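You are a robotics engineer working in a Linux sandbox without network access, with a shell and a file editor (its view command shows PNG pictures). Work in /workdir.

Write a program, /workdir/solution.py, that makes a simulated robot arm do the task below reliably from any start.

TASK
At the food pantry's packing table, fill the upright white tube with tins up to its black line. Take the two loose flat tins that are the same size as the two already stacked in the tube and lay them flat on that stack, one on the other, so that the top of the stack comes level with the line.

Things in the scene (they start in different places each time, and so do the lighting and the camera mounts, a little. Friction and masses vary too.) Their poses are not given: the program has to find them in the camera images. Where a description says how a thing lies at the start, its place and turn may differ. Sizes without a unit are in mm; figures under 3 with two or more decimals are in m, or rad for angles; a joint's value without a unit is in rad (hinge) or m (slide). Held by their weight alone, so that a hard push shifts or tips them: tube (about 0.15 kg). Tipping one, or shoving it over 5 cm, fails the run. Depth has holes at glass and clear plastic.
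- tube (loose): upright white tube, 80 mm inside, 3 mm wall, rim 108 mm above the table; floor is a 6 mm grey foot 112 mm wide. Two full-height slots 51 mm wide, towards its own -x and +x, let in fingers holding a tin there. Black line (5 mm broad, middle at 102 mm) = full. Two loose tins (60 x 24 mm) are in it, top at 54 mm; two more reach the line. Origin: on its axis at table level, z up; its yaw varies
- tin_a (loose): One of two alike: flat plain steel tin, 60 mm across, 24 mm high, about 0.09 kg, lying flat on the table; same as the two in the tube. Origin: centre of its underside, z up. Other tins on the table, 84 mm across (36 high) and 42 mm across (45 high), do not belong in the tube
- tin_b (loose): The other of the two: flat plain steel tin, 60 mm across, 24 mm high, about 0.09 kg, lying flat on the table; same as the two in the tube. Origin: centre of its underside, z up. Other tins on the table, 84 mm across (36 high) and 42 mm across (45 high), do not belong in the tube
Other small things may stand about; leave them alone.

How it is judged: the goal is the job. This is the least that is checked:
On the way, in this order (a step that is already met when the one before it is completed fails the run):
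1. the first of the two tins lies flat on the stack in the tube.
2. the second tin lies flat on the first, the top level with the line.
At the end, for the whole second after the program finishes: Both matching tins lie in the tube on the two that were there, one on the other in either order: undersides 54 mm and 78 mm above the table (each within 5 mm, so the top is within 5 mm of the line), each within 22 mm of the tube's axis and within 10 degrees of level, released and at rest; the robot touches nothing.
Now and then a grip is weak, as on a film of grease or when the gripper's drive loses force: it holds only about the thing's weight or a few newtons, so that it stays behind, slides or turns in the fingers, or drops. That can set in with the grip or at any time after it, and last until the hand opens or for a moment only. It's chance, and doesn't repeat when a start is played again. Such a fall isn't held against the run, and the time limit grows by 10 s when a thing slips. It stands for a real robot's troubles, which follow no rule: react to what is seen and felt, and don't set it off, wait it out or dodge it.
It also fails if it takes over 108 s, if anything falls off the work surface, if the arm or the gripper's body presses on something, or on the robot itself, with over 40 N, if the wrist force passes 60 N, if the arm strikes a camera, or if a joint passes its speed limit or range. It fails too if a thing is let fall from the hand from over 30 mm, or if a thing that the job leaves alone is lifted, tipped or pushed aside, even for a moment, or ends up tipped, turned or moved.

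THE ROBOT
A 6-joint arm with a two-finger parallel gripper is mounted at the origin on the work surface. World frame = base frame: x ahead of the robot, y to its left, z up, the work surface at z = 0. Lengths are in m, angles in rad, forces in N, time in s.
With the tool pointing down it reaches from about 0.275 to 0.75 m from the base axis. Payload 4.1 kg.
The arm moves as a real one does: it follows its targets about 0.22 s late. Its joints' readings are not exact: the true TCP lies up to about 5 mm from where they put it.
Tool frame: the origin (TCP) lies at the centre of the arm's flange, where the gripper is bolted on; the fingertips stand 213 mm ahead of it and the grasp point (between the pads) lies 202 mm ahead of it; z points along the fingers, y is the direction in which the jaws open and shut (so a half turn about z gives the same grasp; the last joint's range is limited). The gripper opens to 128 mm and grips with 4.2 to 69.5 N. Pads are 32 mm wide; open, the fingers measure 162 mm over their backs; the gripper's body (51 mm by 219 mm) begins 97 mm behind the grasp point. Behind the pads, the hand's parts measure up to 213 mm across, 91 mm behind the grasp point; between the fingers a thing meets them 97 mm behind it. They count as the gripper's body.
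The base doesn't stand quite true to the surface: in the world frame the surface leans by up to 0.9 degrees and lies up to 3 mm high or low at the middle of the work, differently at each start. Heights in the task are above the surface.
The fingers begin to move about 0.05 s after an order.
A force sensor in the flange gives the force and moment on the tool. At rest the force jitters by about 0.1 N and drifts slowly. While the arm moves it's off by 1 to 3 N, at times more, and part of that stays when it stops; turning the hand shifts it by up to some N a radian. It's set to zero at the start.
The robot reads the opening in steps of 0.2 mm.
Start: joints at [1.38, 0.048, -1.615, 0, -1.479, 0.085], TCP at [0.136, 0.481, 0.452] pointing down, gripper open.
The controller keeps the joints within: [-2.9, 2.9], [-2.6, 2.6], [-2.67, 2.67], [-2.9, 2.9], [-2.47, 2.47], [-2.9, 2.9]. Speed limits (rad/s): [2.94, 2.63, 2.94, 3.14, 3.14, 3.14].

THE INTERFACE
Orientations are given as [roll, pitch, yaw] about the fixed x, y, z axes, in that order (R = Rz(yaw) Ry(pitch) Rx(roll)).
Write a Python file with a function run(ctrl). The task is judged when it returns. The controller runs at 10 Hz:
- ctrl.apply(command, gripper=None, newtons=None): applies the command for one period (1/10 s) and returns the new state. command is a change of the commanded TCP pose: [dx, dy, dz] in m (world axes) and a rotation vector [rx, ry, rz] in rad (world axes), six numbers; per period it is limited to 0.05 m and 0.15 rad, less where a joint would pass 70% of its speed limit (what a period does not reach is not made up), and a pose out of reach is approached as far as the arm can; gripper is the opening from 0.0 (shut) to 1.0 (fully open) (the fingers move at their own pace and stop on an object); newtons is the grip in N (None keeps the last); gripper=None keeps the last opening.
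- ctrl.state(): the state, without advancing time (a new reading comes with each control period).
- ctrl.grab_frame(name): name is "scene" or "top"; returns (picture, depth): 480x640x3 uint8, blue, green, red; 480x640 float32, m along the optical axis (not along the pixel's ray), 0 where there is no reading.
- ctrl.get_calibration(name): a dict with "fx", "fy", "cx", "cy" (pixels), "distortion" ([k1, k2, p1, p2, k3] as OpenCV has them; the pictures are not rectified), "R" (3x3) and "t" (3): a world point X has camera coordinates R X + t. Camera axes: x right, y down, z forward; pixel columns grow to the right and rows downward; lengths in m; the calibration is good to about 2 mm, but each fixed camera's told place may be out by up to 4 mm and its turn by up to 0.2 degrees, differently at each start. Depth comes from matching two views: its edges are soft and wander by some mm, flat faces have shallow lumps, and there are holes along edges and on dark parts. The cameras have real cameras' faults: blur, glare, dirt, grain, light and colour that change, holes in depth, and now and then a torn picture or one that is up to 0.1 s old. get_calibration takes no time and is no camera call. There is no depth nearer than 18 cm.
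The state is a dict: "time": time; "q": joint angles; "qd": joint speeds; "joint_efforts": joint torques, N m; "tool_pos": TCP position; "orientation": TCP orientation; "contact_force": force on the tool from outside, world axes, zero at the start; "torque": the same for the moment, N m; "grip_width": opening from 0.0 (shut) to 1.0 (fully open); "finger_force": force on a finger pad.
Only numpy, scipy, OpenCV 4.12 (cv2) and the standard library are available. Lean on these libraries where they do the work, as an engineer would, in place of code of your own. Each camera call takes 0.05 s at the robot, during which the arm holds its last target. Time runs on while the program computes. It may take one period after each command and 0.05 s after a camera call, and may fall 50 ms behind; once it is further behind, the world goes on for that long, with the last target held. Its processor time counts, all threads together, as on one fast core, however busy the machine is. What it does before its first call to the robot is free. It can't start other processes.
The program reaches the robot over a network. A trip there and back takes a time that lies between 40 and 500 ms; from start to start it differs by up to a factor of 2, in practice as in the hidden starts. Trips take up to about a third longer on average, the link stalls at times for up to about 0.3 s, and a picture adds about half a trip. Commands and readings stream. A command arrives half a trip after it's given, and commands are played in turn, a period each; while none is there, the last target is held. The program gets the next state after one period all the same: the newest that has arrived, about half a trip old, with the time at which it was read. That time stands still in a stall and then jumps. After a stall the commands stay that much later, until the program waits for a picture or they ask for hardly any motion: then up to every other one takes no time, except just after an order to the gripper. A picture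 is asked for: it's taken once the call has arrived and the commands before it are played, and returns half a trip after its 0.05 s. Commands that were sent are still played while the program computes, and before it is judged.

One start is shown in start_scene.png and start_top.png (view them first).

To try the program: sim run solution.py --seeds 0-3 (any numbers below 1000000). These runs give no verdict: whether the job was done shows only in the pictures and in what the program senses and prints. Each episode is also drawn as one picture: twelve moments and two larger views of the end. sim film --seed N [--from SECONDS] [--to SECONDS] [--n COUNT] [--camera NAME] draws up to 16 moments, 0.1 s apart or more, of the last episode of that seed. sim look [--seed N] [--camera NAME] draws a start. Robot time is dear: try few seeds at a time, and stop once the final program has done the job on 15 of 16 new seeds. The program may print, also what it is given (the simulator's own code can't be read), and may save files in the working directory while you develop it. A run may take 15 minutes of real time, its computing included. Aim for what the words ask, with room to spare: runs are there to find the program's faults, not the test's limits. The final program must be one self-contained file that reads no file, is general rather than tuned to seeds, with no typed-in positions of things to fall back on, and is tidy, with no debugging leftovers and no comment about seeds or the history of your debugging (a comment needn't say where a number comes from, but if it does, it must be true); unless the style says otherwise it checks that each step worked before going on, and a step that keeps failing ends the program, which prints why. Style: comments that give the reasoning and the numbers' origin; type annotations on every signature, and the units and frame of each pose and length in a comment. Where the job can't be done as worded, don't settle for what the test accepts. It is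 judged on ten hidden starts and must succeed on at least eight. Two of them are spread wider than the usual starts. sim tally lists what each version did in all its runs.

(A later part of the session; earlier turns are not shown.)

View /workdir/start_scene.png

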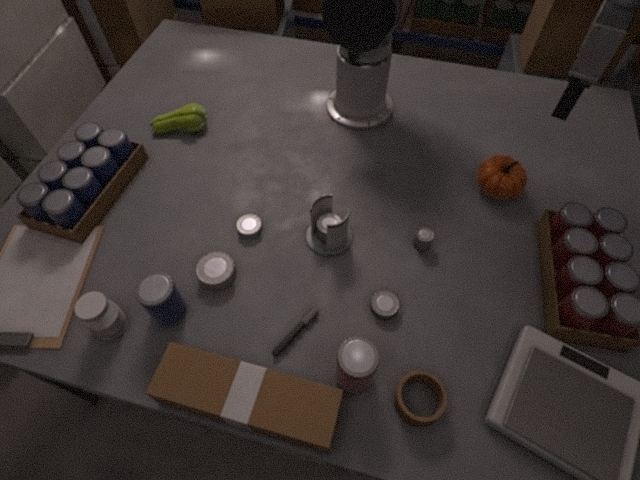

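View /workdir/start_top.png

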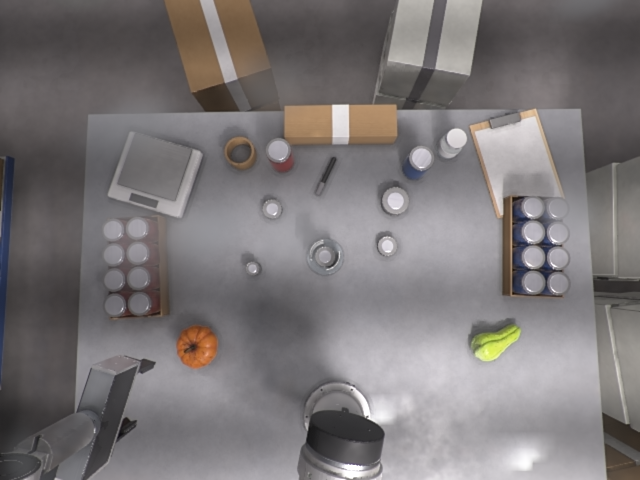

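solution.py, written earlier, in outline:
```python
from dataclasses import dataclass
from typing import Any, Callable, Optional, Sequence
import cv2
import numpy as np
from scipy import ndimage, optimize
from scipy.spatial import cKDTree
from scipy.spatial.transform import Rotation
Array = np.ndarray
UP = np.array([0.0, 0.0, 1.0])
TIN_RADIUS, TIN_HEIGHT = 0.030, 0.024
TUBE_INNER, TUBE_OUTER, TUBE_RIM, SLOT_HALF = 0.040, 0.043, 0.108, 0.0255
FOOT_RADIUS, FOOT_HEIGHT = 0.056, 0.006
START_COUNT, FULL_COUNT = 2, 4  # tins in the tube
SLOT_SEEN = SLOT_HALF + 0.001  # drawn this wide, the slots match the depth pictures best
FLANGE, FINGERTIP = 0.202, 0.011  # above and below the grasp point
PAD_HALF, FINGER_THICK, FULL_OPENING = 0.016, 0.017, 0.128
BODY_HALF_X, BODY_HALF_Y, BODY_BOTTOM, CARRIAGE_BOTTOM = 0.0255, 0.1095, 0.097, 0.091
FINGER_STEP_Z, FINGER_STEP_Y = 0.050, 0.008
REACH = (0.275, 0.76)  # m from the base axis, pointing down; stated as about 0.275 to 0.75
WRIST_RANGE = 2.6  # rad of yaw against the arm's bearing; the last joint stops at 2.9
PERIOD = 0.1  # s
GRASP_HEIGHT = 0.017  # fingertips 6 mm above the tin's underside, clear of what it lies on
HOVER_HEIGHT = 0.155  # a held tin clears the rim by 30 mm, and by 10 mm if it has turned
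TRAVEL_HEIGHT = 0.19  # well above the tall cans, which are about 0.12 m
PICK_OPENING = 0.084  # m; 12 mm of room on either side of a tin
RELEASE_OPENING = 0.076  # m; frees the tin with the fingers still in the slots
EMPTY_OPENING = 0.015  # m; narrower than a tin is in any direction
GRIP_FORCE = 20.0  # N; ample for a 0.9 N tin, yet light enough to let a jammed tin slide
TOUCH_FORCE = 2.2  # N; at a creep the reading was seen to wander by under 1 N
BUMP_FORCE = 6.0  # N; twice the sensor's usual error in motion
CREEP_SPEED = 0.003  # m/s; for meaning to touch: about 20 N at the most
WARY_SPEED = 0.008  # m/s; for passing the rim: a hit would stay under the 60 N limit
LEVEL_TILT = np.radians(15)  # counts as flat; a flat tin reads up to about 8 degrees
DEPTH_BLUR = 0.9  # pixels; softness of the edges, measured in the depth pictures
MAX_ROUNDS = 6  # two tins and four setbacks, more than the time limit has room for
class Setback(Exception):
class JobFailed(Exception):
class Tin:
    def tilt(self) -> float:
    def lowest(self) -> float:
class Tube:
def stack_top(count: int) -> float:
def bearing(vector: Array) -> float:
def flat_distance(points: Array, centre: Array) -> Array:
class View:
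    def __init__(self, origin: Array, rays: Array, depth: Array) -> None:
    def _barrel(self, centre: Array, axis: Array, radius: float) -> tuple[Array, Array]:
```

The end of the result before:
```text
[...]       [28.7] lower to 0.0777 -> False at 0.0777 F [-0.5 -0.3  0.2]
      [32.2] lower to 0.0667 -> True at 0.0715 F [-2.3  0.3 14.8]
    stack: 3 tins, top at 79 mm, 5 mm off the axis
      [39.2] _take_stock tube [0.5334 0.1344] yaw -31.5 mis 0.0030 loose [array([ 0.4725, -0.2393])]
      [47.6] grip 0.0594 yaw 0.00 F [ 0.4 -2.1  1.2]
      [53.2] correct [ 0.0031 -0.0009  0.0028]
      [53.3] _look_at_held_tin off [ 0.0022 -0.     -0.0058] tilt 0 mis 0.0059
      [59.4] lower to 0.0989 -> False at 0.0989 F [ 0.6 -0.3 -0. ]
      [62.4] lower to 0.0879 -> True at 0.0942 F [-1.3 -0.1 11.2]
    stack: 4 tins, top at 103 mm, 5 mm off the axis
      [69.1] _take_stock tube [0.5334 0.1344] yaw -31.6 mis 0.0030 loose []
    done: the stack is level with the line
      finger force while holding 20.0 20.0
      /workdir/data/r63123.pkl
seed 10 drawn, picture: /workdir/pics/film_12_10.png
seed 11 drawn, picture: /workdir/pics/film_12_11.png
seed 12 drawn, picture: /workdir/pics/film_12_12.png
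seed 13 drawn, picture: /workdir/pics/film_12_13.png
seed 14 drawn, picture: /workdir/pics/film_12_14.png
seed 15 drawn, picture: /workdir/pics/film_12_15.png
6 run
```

```bash
cd /workdir; cat > f_base.py <<'E'
def _drop(w,cond):
    n=[0]
    def hook(s,k):
        if (n[0]==0 and s.arm.holding and cond(s)) or 0<n[0]<4:
            n[0]+=1
            if n[0]==1:print('  INJECT drop at',s.arm.pose);return {'gripper':.53}
            if n[0]==4:return {'gripper':0.}
        return k
    w.hook=hook
def _tilted(w,p0,then=None):
    f=Job._pick;done=[]
    def g(self,tin):
        if done:return f(self,tin)
        done.append(1);a=self.arm;print('  INJECT tilt')
        a.move(tin.centre[:2],.19,a.yaw_for(bearing(tin.centre)+np.pi/2,tin.centre),gripper=.66);a.move(z=.06,pitch=p0);a.move(z=.023);a.settle();a.grip();a.move(z=.06)
        if then:then(self)
        a.move(z=HOVER_HEIGHT,pitch=0.);return np.zeros(3)
    Job._pick=g
def _edge(j):
    a=j.arm;a.move(pitch=.785);a.move(z=.043);a.settle();a.lower([(.02,.005)],2.5);a.release(.084);raise Setback('INJECTED on edge')
E
t(){ (cat f_base.py; echo "def _fault(w):$2") > f_$1.py; python3 mkdev.py f_$1.py; cp dev.py dev_$1.py; }
t a "_drop(w,lambda s:s.arm.pose[2]>.15 and flat_distance(s.arm.pose,s.job.tube.xy)<.2)"
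t b "_drop(w,lambda s:s.arm.pose[2]>.15 and flat_distance(s.arm.pose,s.job.tube.xy)<.03)"
t c "_tilted(w,.6)"
t d "_tilted(w,-.785,_edge)"
t e "_tilted(w,.785);_drop(w,lambda s:flat_distance(s.arm.pose,s.job.tube.xy)<.001)"
for x in a:20 b:21 c:22 d:23 e:24; do sim run dev_${x%:*}.py --seeds ${x#*:} | grep -v "lower to 0.0170 -> False\|correct"; done
```

```text
seed 20: ran (81.27 s, 1.68 s of it while the program computed)
  peaks (forces smoothed over 0.04 s; joint_speed as a share of its limit): {'wrist_N': 15.79, 'joint_speed': 0.4}
  printed:
    stack: 2 tins, top at 54 mm, 1 mm off the axis
      [3.3] _take_stock tube [ 0.6178 -0.0811] yaw 2.5 mis 0.0024 loose [array([ 0.5796, -0.3941]), array([0.5657, 0.2645])]
      [14.2] grip 0.0594 yaw 0.48 F [ 2.7 -0.3  3. ]
      INJECT drop at [0.6164 0.0954 0.155  0.4801 0.    ]
    the tin slipped out of the fingers
    stack: 2 tins, top at 54 mm, 1 mm off the axis
      [22.7] _take_stock tube [ 0.6178 -0.0811] yaw 2.0 mis 0.0024 loose [array([0.6026, 0.1052]), array([ 0.5799, -0.3939])]
      [31.2] grip 0.0594 yaw 0.48 F [ 3.1 -0.5  1.9]
      [37.3] _look_at_held_tin off [-0.0001 -0.0001 -0.0057] tilt 3 mis 0.0062
      [44.6] lower to 0.0761 -> False at 0.0761 F [-1.6 -0.2 -0.3]
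      [47.5] lower to 0.0651 -> True at 0.0711 F [-4.3 -0.3 11.4]
    stack: 3 tins, top at 78 mm, 1 mm off the axis
      [53.8] _take_stock tube [ 0.618  -0.0807] yaw 1.7 mis 0.0024 loose [array([0.6035, 0.1053])]
      [60.9] grip 0.0594 yaw 0.48 F [ 3.6 -0.1  1.9]
      [65.2] _look_at_held_tin off [ 0.0004 -0.0004 -0.006 ] tilt 2 mis 0.0064
      [71.2] lower to 0.0998 -> False at 0.0998 F [-1.8 -0.  -0.4]
      [73.8] lower to 0.0888 -> True at 0.0958 F [-3.9  0.1 12.8]
    stack: 4 tins, top at 103 mm, 2 mm off the axis
      [79.8] _take_stock tube [ 0.6173 -0.0812] yaw 1.0 mis 0.0025 loose []
    done: the stack is level with the line
      finger force while holding 0.0 20.0
      /workdir/data/r58225.pkl
seed 20 drawn, picture: /workdir/pics/film_13_20.png
1 run
seed 21: ran (79.03 s, 2.17 s of it while the program computed)
  peaks (forces smoothed over 0.04 s; joint_speed as a share of its limit): {'wrist_N': 22.03, 'joint_speed': 0.33}
  printed:
    stack: 2 tins, top at 55 mm, 4 mm off the axis
      [5.0] _take_stock tube [ 0.5968 -0.0938] yaw -27.5 mis 0.0026 loose [array([0.5811, 0.2547]), array([0.4869, 0.1366])]
      [16.7] grip 0.0594 yaw 0.49 F [ 0.8 -0.8  1.8]
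      INJECT drop at [ 0.5929 -0.0767  0.155   0.4914  0.    ]
    the tin slipped out of the fingers
    stack: 2 tins, top at 55 mm, 4 mm off the axis
      [28.7] _take_stock tube [ 0.5976 -0.0956] yaw -25.7 mis 0.0026 loose [array([0.58  , 0.2544])]
      [28.7] _find_stray None
      [36.0] grip 0.0594 yaw 0.50 F [ 0.3 -1.   0.8]
      [42.0] _look_at_held_tin off [-0.0032  0.0008 -0.0052] tilt 4 mis 0.0061
      [49.1] lower to 0.0762 -> False at 0.0762 F [-0.3 -0.5 -0.7]
      [52.2] lower to 0.0652 -> True at 0.0714 F [-1.8  0.7 13.7]
    stack: 3 tins, top at 79 mm, 1 mm off the axis
      [59.6] _take_stock tube [ 0.5973 -0.095 ] yaw -26.5 mis 0.0026 loose []
      [59.6] _find_stray None
    no tin is ready to be taken; looking again
    stack: 3 tins, top at 78 mm, 2 mm off the axis
      [64.1] _take_stock tube [ 0.5973 -0.095 ] yaw -25.9 mis 0.0026 loose []
      [64.1] _find_stray None
    no tin is ready to be taken; looking again
    stack: 3 tins, top at 79 mm, 0 mm off the axis
      [68.5] _take_stock tube [ 0.5975 -0.095 ] yaw -27.1 mis 0.0026 loose []
      [68.5] _find_stray None
    no tin is ready to be taken; looking again
    stack: 3 tins, top at 78 mm, 1 mm off the axis
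      [73.0] _take_stock tube [ 0.5974 -0.0949] yaw -27.0 mis 0.0025 loose []
      [73.0] _find_stray None
    no tin is ready to be taken; looking again
    stack: 3 tins, top at 79 mm, 1 mm off the axis
      [77.5] _take_stock tube [ 0.5973 -0.0955] yaw -27.5 mis 0.0027 loose []
    stopped: the tube holds 3 tins after 6 rounds
      finger force while holding 0.0 20.0
      /workdir/data/r36656.pkl
seed 21 drawn, picture: /workdir/pics/film_14_21.png
1 run
seed 22: ran (85.54 s, 1.41 s of it while the program computed)
  peaks (forces smoothed over 0.04 s; joint_speed as a share of its limit): {'wrist_N': 20.58, 'joint_speed': 0.53}
  printed:
    stack: 2 tins, top at 55 mm, 0 mm off the axis
      [3.1] _take_stock tube [0.5181 0.0442] yaw 11.5 mis 0.0027 loose [array([0.4852, 0.3203]), array([ 0.4273, -0.1977])]
      INJECT tilt
      [12.1] grip 0.0592 yaw 1.14 F [-1.7 -0.2  4.9]
      [17.5] _look_at_held_tin off [ 0.0028 -0.0006 -0.0128] tilt 35 mis 0.0066
    the tin has shifted in the fingers
      [23.9] lower to 0.0348 -> False at 0.0348 F [ 0.1  0.3 -0.2]
    stack: 2 tins, top at 55 mm, 1 mm off the axis
      [30.1] _take_stock tube [0.5183 0.044 ] yaw 11.4 mis 0.0029 loose [array([0.4853, 0.3197]), array([ 0.4588, -0.1615])]
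      [37.7] grip 0.0594 yaw 0.24 F [-0.6  1.5  1.8]
      [41.9] _look_at_held_tin off [-0.0013 -0.0001 -0.0078] tilt 2 mis 0.0063
      [49.7] lower to 0.0777 -> False at 0.0777 F [ 0.4 -0.8 -0.4]
      [52.9] lower to 0.0667 -> True at 0.0728 F [ 0.1 -0.8  3.2]
    stack: 3 tins, top at 77 mm, 3 mm off the axis
      [58.4] _take_stock tube [0.5186 0.0444] yaw 11.2 mis 0.0031 loose [array([0.4853, 0.3205])]
      [64.7] grip 0.0594 yaw 0.24 F [-0.5  1.3  3. ]
      [69.3] _look_at_held_tin off [-0.0022  0.0001 -0.0058] tilt 3 mis 0.0061
      [75.8] lower to 0.1001 -> False at 0.1001 F [ 0.3  0.1 -0.7]
      [78.7] lower to 0.0891 -> True at 0.0959 F [-2.8 -0.7 16.5]
    stack: 4 tins, top at 102 mm, 4 mm off the axis
      [84.1] _take_stock tube [0.5179 0.0445] yaw 10.3 mis 0.0031 loose []
    done: the stack is level with the line
      finger force while holding 19.2 20.0
      /workdir/data/r115265.pkl
seed 22 drawn, picture: /workdir/pics/film_15_22.png
1 run
seed 23: stopped at 108.01 s: out of time (108.01 s, 1.82 s of it while the program computed)
  peaks (forces smoothed over 0.04 s; joint_speed as a share of its limit): {'wrist_N': 21.05, 'joint_speed': 0.36}
  printed:
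    stack: 2 tins, top at 52 mm, 1 mm off the axis
      [3.9] _take_stock tube [ 0.6665 -0.0245] yaw -26.5 mis 0.0025 loose [array([0.5649, 0.2147]), array([0.4283, 0.2248])]
      INJECT tilt
      [14.7] grip 0.0594 yaw 1.93 F [-2.4  2.4  6.6]
      [24.2] lower to 0.0200 -> True at 0.0301 F [-4.7  2.6 13.4]
    INJECTED on edge
    stack: 2 tins, top at 52 mm, 2 mm off the axis
      [30.7] _take_stock tube [ 0.6671 -0.0248] yaw -25.2 mis 0.0027 loose [array([0.4287, 0.2243])]
      [30.7] _find_stray Tin(centre=array([0.5681, 0.2117, 0.0301]), axis=array([ 0.3622, -0.9301,  0.0611]), misfit=0.0016845201873720904)
    a tin lies at 86 degrees; laying it flat
      [37.2] lower to 0.0351 -> False at 0.0351 F [-2.4  3.   0.4]
      [38.1] grip 0.0594 yaw 1.94 F [-2.   2.9  1.2]
      [46.3] lower to 0.0284 -> True at 0.0326 F [-2.4  3.8  9.3]
    stack: 2 tins, top at 52 mm, 1 mm off the axis
      [52.7] _take_stock tube [ 0.6668 -0.0251] yaw -25.6 mis 0.0029 loose [array([0.4582, 0.0319]), array([0.429 , 0.2245])]
      [59.3] grip 0.0594 yaw 0.46 F [-1.2 -3.4  1. ]
      [64.7] _look_at_held_tin off [-0.0051  0.0008 -0.006 ] tilt 3 mis 0.0052
      [71.7] lower to 0.0767 -> False at 0.0767 F [-0.  -0.8 -1.1]
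      [74.8] lower to 0.0657 -> True at 0.0717 F [-2.8  0.5 10. ]
    stack: 3 tins, top at 76 mm, 3 mm off the axis
      [81.5] _take_stock tube [ 0.6672 -0.0253] yaw -25.9 mis 0.0026 loose [array([0.4585, 0.0321])]
      [88.7] grip 0.0594 yaw 0.46 F [-1.6 -3.9  0.7]
      [93.7] _look_at_held_tin off [-0.0001  0.0009 -0.0032] tilt 1 mis 0.0051
      [99.3] lower to 0.0967 -> False at 0.0967 F [ 0.3 -0.4 -1.1]
      [101.6] lower to 0.0857 -> True at 0.0940 F [-0.7 -0.9  2.8]
      finger force while holding 20.0 20.0
      /workdir/data/r112002.pkl
seed 23 drawn, picture: /workdir/pics/film_16_23.png
1 run
seed 24: ran (63.1 s, 1.43 s of it while the program computed)
  peaks (forces smoothed over 0.04 s; joint_speed as a share of its limit): {'wrist_N': 1.98, 'joint_speed': 0.58}
  printed:
    stack: 2 tins, top at 52 mm, 4 mm off the axis
      [5.0] _take_stock tube [ 0.4572 -0.0711] yaw 1.8 mis 0.0029 loose [array([ 0.4571, -0.2667]), array([0.3688, 0.2453])]
      INJECT tilt
      [16.4] grip 0.0594 yaw -0.98 F [ 3.3 -0.5  0. ]
      INJECT drop at [ 0.4572 -0.0711  0.155   0.3588  0.    ]
    the tin slipped out of the fingers
    stack: 3 tins, top at 76 mm, 15 mm off the axis
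      [29.7] _take_stock tube [ 0.457  -0.0713] yaw -0.2 mis 0.0034 loose [array([ 0.4578, -0.2665])]
      [38.3] grip 0.0594 yaw 0.36 F [1.  1.5 0.4]
      [44.6] _look_at_held_tin off [-0.0028  0.0005 -0.006 ] tilt 4 mis 0.0063
      [51.4] lower to 0.1010 -> False at 0.1010 F [-0.5 -0.  -1.1]
      [54.8] lower to 0.0900 -> True at 0.0958 F [-0.8 -0.8  1.4]
    stack: 4 tins, top at 100 mm, 7 mm off the axis
      [61.6] _take_stock tube [ 0.458  -0.0708] yaw 1.3 mis 0.0037 loose []
    done: the stack is level with the line
      finger force while holding 0.0 20.0
      /workdir/data/r95941.pkl
seed 24 drawn, picture: /workdir/pics/film_17_24.png
1 run
```

```bash
cd /workdir; sim film --seed 21 --from 20 --to 27 --n 16; sim film --seed 24 --from 22 --to 25.5 --n 8
```

View /workdir/pics/film_14_21.png

View /workdir/pics/film_17_24.png

```text
picture: /workdir/pics/part_0_21.png
picture: /workdir/pics/part_1_24.png
```

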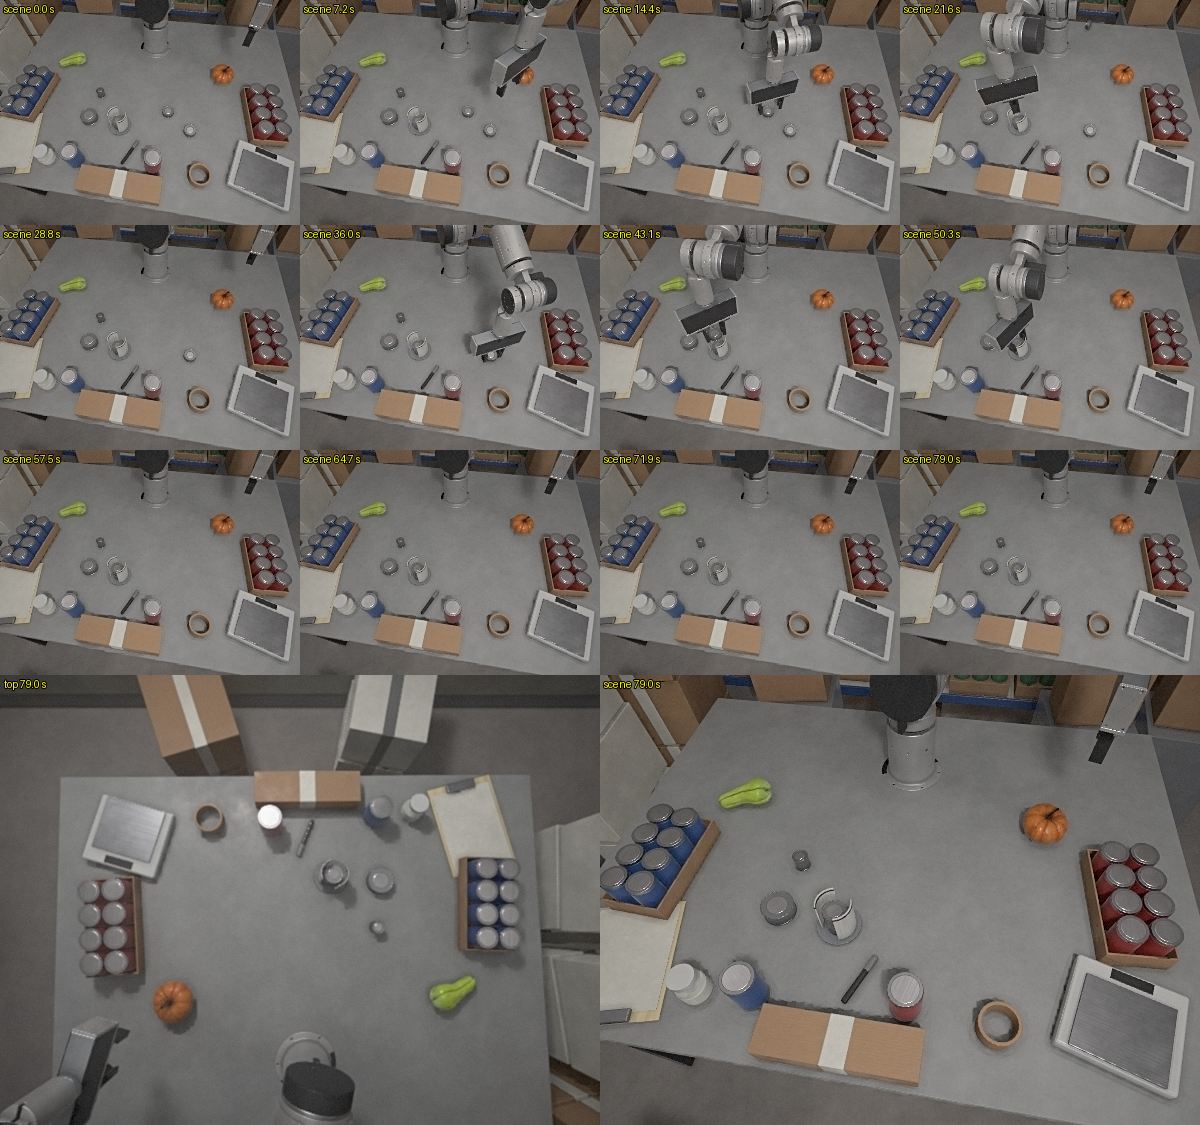

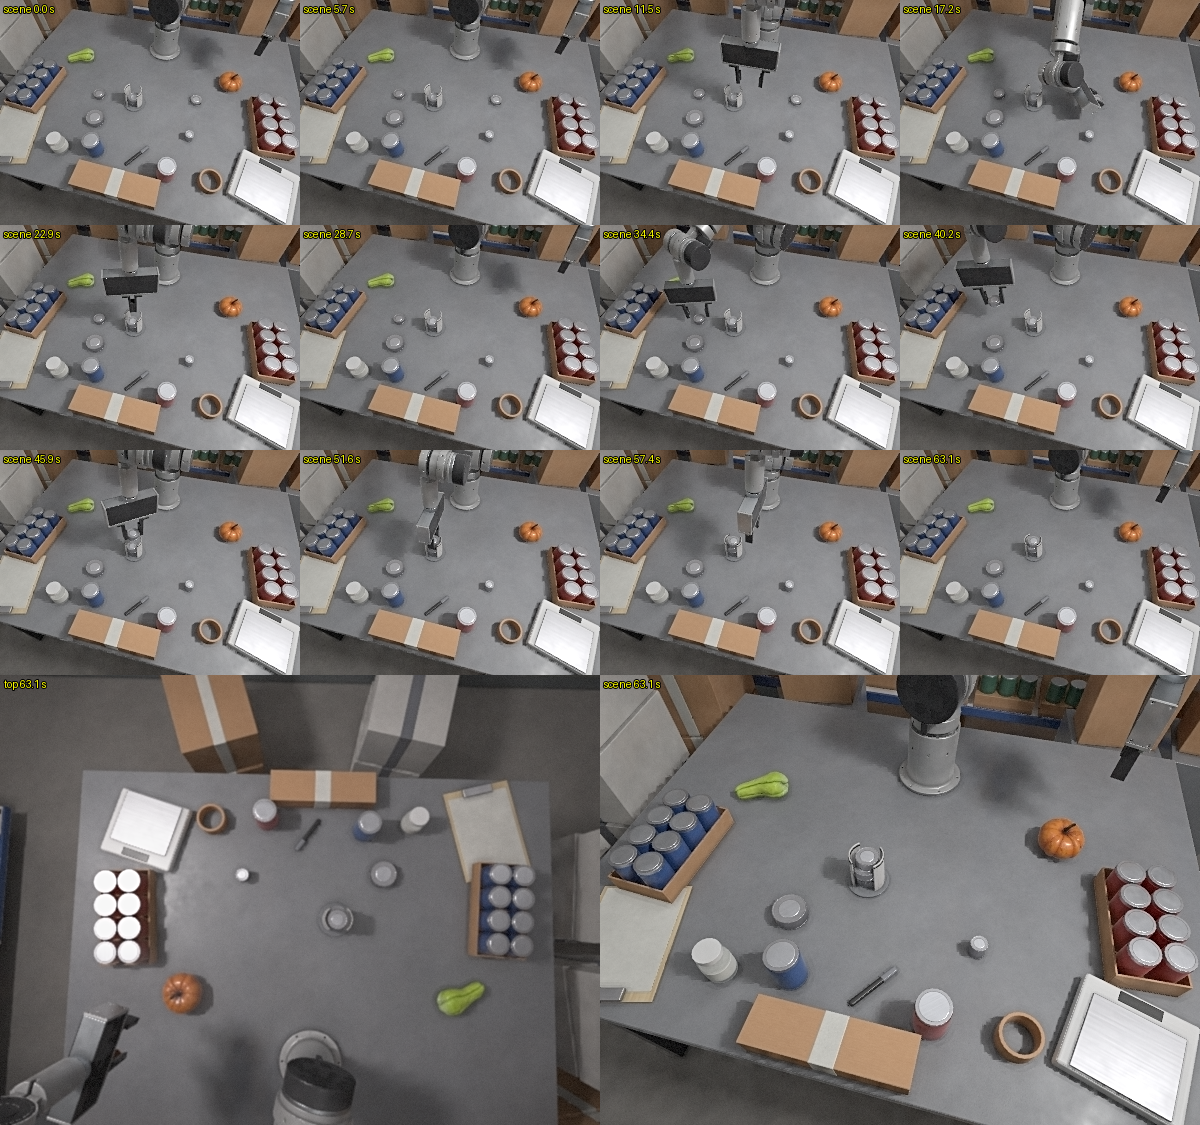

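```bash
cd /workdir; cat > reach.py <<'E'
import numpy as np
def run(ctrl):
    for i in range(6):s=ctrl.apply([0,0,-.01,0,0,0])
    u=np.array([.136,.481,0])/.5
    a=1.295
    for i in range(20):
        b=a-.05;ctrl.apply([.5*(np.cos(b)-np.cos(a)),.5*(np.sin(b)-np.sin(a)),0,0,0,-.05]);a=b
    for i in range(42):
        s=ctrl.apply([.008*np.cos(a),.008*np.sin(a),0,0,0,0] if i<34 else [0]*6)
        if i>26:print(np.hypot(*s['tool_pos'][:2]).round(3),s['tool_pos'][2].round(3),s['q'].round(2),s['qd'].round(2))
E
sim run reach.py --seeds 30
cat > off.py <<'E'
import solution as S,glob,pickle,numpy as np,io,contextlib
from solution import *
np.set_printoptions(precision=1,suppress=True,linewidth=200)
ft=S.fit_tin;rec=[]
def g(*a,**k):
    t=ft(*a,**k);rec.append((round(float(np.degrees(t.tilt))),round(t.misfit*1e3,1)));return t
S.fit_tin=g
for f in sorted(glob.glob('data/r*.pkl')):
    r=pickle.load(open(f,'rb'));fr=r['frames']
    class C:
        i=0
        def get_calibration(s,n):return r['cal'][n]
        def grab_frame(s,n):s.i+=1;assert fr[s.i-1][0]==n;return None,fr[s.i-1][2]
        def state(s):return r['log'][0][2]
    c=C();rec.clear()
    with contextlib.redirect_stdout(io.StringIO()):j=Job(c,Camera(c,'top'),Camera(c,'scene'))
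    sm=cv2.medianBlur(j.cloud[...,2].astype(np.float32),3);o=[]
    for h,xy in [(.054,j.tube.xy)]+[(.024,t.centre) for t in j.loose]:
        ins=ndimage.distance_transform_edt(ndimage.binary_fill_holes(abs(sm-h)<.007))*(j.top.origin[2]-h)/j.top.focal
        m=flat_distance(j.cloud,xy)<.015;o.append((round(float(ins[m].max()*1e3)),round(float(np.median(j.cloud[m,2])*1e3),1)))
    tear=max(np.mean((abs(a[2]-b[2])>.03)[(a[2]>0)&(b[2]>0)]) for a,b in zip(fr,fr[1:]) if a[0]==b[0] and b[1]-a[1]<1.2)
    print(f[5:],o,rec,'room',[round(j._grasp_yaw(t,np.r_[t.centre[:2],.017])[1]*1e3) for t in j.loose],'tear %.3f'%tear)
E
python3 off.py 2>&1
```

```text
seed 30: ran (8.32 s)
  peaks (forces smoothed over 0.04 s; joint_speed as a share of its limit): {'wrist_N': 1.76, 'joint_speed': 0.19}
  printed:
    0.678 0.392 [ 0.36  0.57 -1.1   0.   -1.47  0.06] [-0.01  0.25  0.35 -0.   -0.1  -0.01]
    0.686 0.392 [ 0.36  0.59 -1.07  0.   -1.48  0.06] [-0.01  0.25  0.36  0.   -0.11 -0.01]
    0.692 0.392 [ 0.36  0.61 -1.04  0.   -1.49  0.06] [-0.01  0.26  0.37  0.   -0.11 -0.01]
    0.698 0.392 [ 0.36  0.63 -1.01  0.   -1.5   0.06] [-0.01  0.26  0.38 -0.   -0.12 -0.01]
    0.709 0.392 [ 0.35  0.67 -0.96  0.   -1.52  0.06] [-0.01  0.27  0.39  0.   -0.13 -0.01]
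    0.717 0.392 [ 0.35  0.7  -0.92  0.   -1.53  0.06] [-0.01  0.28  0.41 -0.   -0.13 -0.01]
    0.727 0.392 [ 0.35  0.73 -0.86  0.   -1.55  0.06] [-0.    0.29  0.44  0.   -0.15 -0.01]
    0.734 0.392 [ 0.35  0.76 -0.82  0.   -1.56  0.06] [-0.01  0.3   0.46  0.   -0.16 -0.01]
    0.741 0.392 [ 0.35  0.78 -0.78  0.   -1.57  0.06] [-0.01  0.31  0.48 -0.   -0.17 -0.01]
    0.749 0.392 [ 0.35  0.82 -0.73  0.   -1.59  0.06] [-0.01  0.33  0.51 -0.   -0.18 -0.01]
    0.756 0.392 [ 0.35  0.84 -0.69  0.   -1.61  0.06] [-0.01  0.35  0.54  0.   -0.2  -0.01]
    0.762 0.392 [ 0.35  0.87 -0.64  0.   -1.62  0.06] [-0.01  0.36  0.56 -0.   -0.19 -0.01]
    0.769 0.391 [ 0.35  0.9  -0.6   0.   -1.64  0.06] [-0.    0.25  0.36  0.   -0.1  -0.  ]
    0.772 0.389 [ 0.35  0.92 -0.58  0.   -1.65  0.06] [-0.    0.03  0.04 -0.   -0.04 -0.  ]
    0.772 0.389 [ 0.35  0.92 -0.58  0.   -1.65  0.06] [-0.   -0.01  0.    0.   -0.03  0.  ]
seed 30 drawn, picture: /workdir/pics/film_18_30.png
1 run
r112002.pkl [(25, 51.8), (26, 23.9), (24, 23.5)] [(5, 3.5), (3, 1.7), (7, 1.5), (5, 1.7), (2, 1.6)] room [73, 71] tear 0.005
r115265.pkl [(24, 54.5), (26, 22.0), (26, 22.8)] [(4, 4.1), (1, 1.5), (2, 1.5), (3, 1.8), (1, 1.9)] room [81, 1000] tear 0.003
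r126996.pkl [(26, 52.2), (25, 22.2), (27, 21.7)] [(4, 4.1), (1, 1.8), (2, 1.8), (3, 1.8), (3, 1.6)] room [27, 27] tear 0.003
r36656.pkl [(23, 55.4), (25, 21.0), (24, 23.5)] [(3, 4.4), (2, 1.5), (2, 1.4), (3, 1.8), (6, 1.7)] room [91, 92] tear 0.004
r47166.pkl [(25, 53.0), (27, 25.2), (24, 22.6)] [(3, 3.5), (4, 1.6), (6, 1.6), (1, 1.5), (3, 1.6)] room [68, 109] tear 0.002
r58225.pkl [(25, 53.7), (26, 23.7), (27, 24.4)] [(3, 4.0), (3, 1.7), (4, 1.9), (1, 1.9), (6, 1.7)] room [38, 65] tear 0.003
r63123.pkl [(23, 53.7), (25, 24.3), (26, 22.8)] [(4, 4.2), (3, 1.9), (7, 1.6), (1, 1.5), (3, 1.7)] room [57, 95] tear 0.003
r65908.pkl [(25, 51.6), (26, 23.6), (26, 22.7)] [(3, 4.1), (2, 1.5), (3, 4.5), (2, 1.7), (4, 1.4)] room [57, 84] tear 0.003
r85735.pkl [(25, 53.1), (28, 22.4), (25, 24.7)] [(6, 3.9), (2, 1.6), (5, 1.7), (3, 2.0), (4, 1.7)] room [114, 105] tear 0.002
r85812.pkl [(25, 51.8), (27, 22.9), (27, 22.9)] [(6, 3.4), (4, 1.5), (6, 1.6), (3, 1.6), (2, 1.5)] room [32, 37] tear 0.002
r86150.pkl [(24, 53.3), (27, 22.3), (26, 22.4)] [(1, 3.7), (2, 2.0), (1, 3.1), (4, 1.9), (5, 1.6)] room [28, 35] tear 0.004
r93000.pkl [(25, 52.6), (24, 21.5), (26, 23.5)] [(5, 4.7), (2, 1.5), (1, 5.8), (2, 1.7), (6, 2.2)] room [32, 1000] tear 0.003
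r95941.pkl [(25, 51.5), (26, 23.0), (25, 22.9)] [(1, 3.8), (3, 1.6), (3, 1.8), (4, 1.7), (2, 1.7)] room [39, 1000] tear 0.003
```

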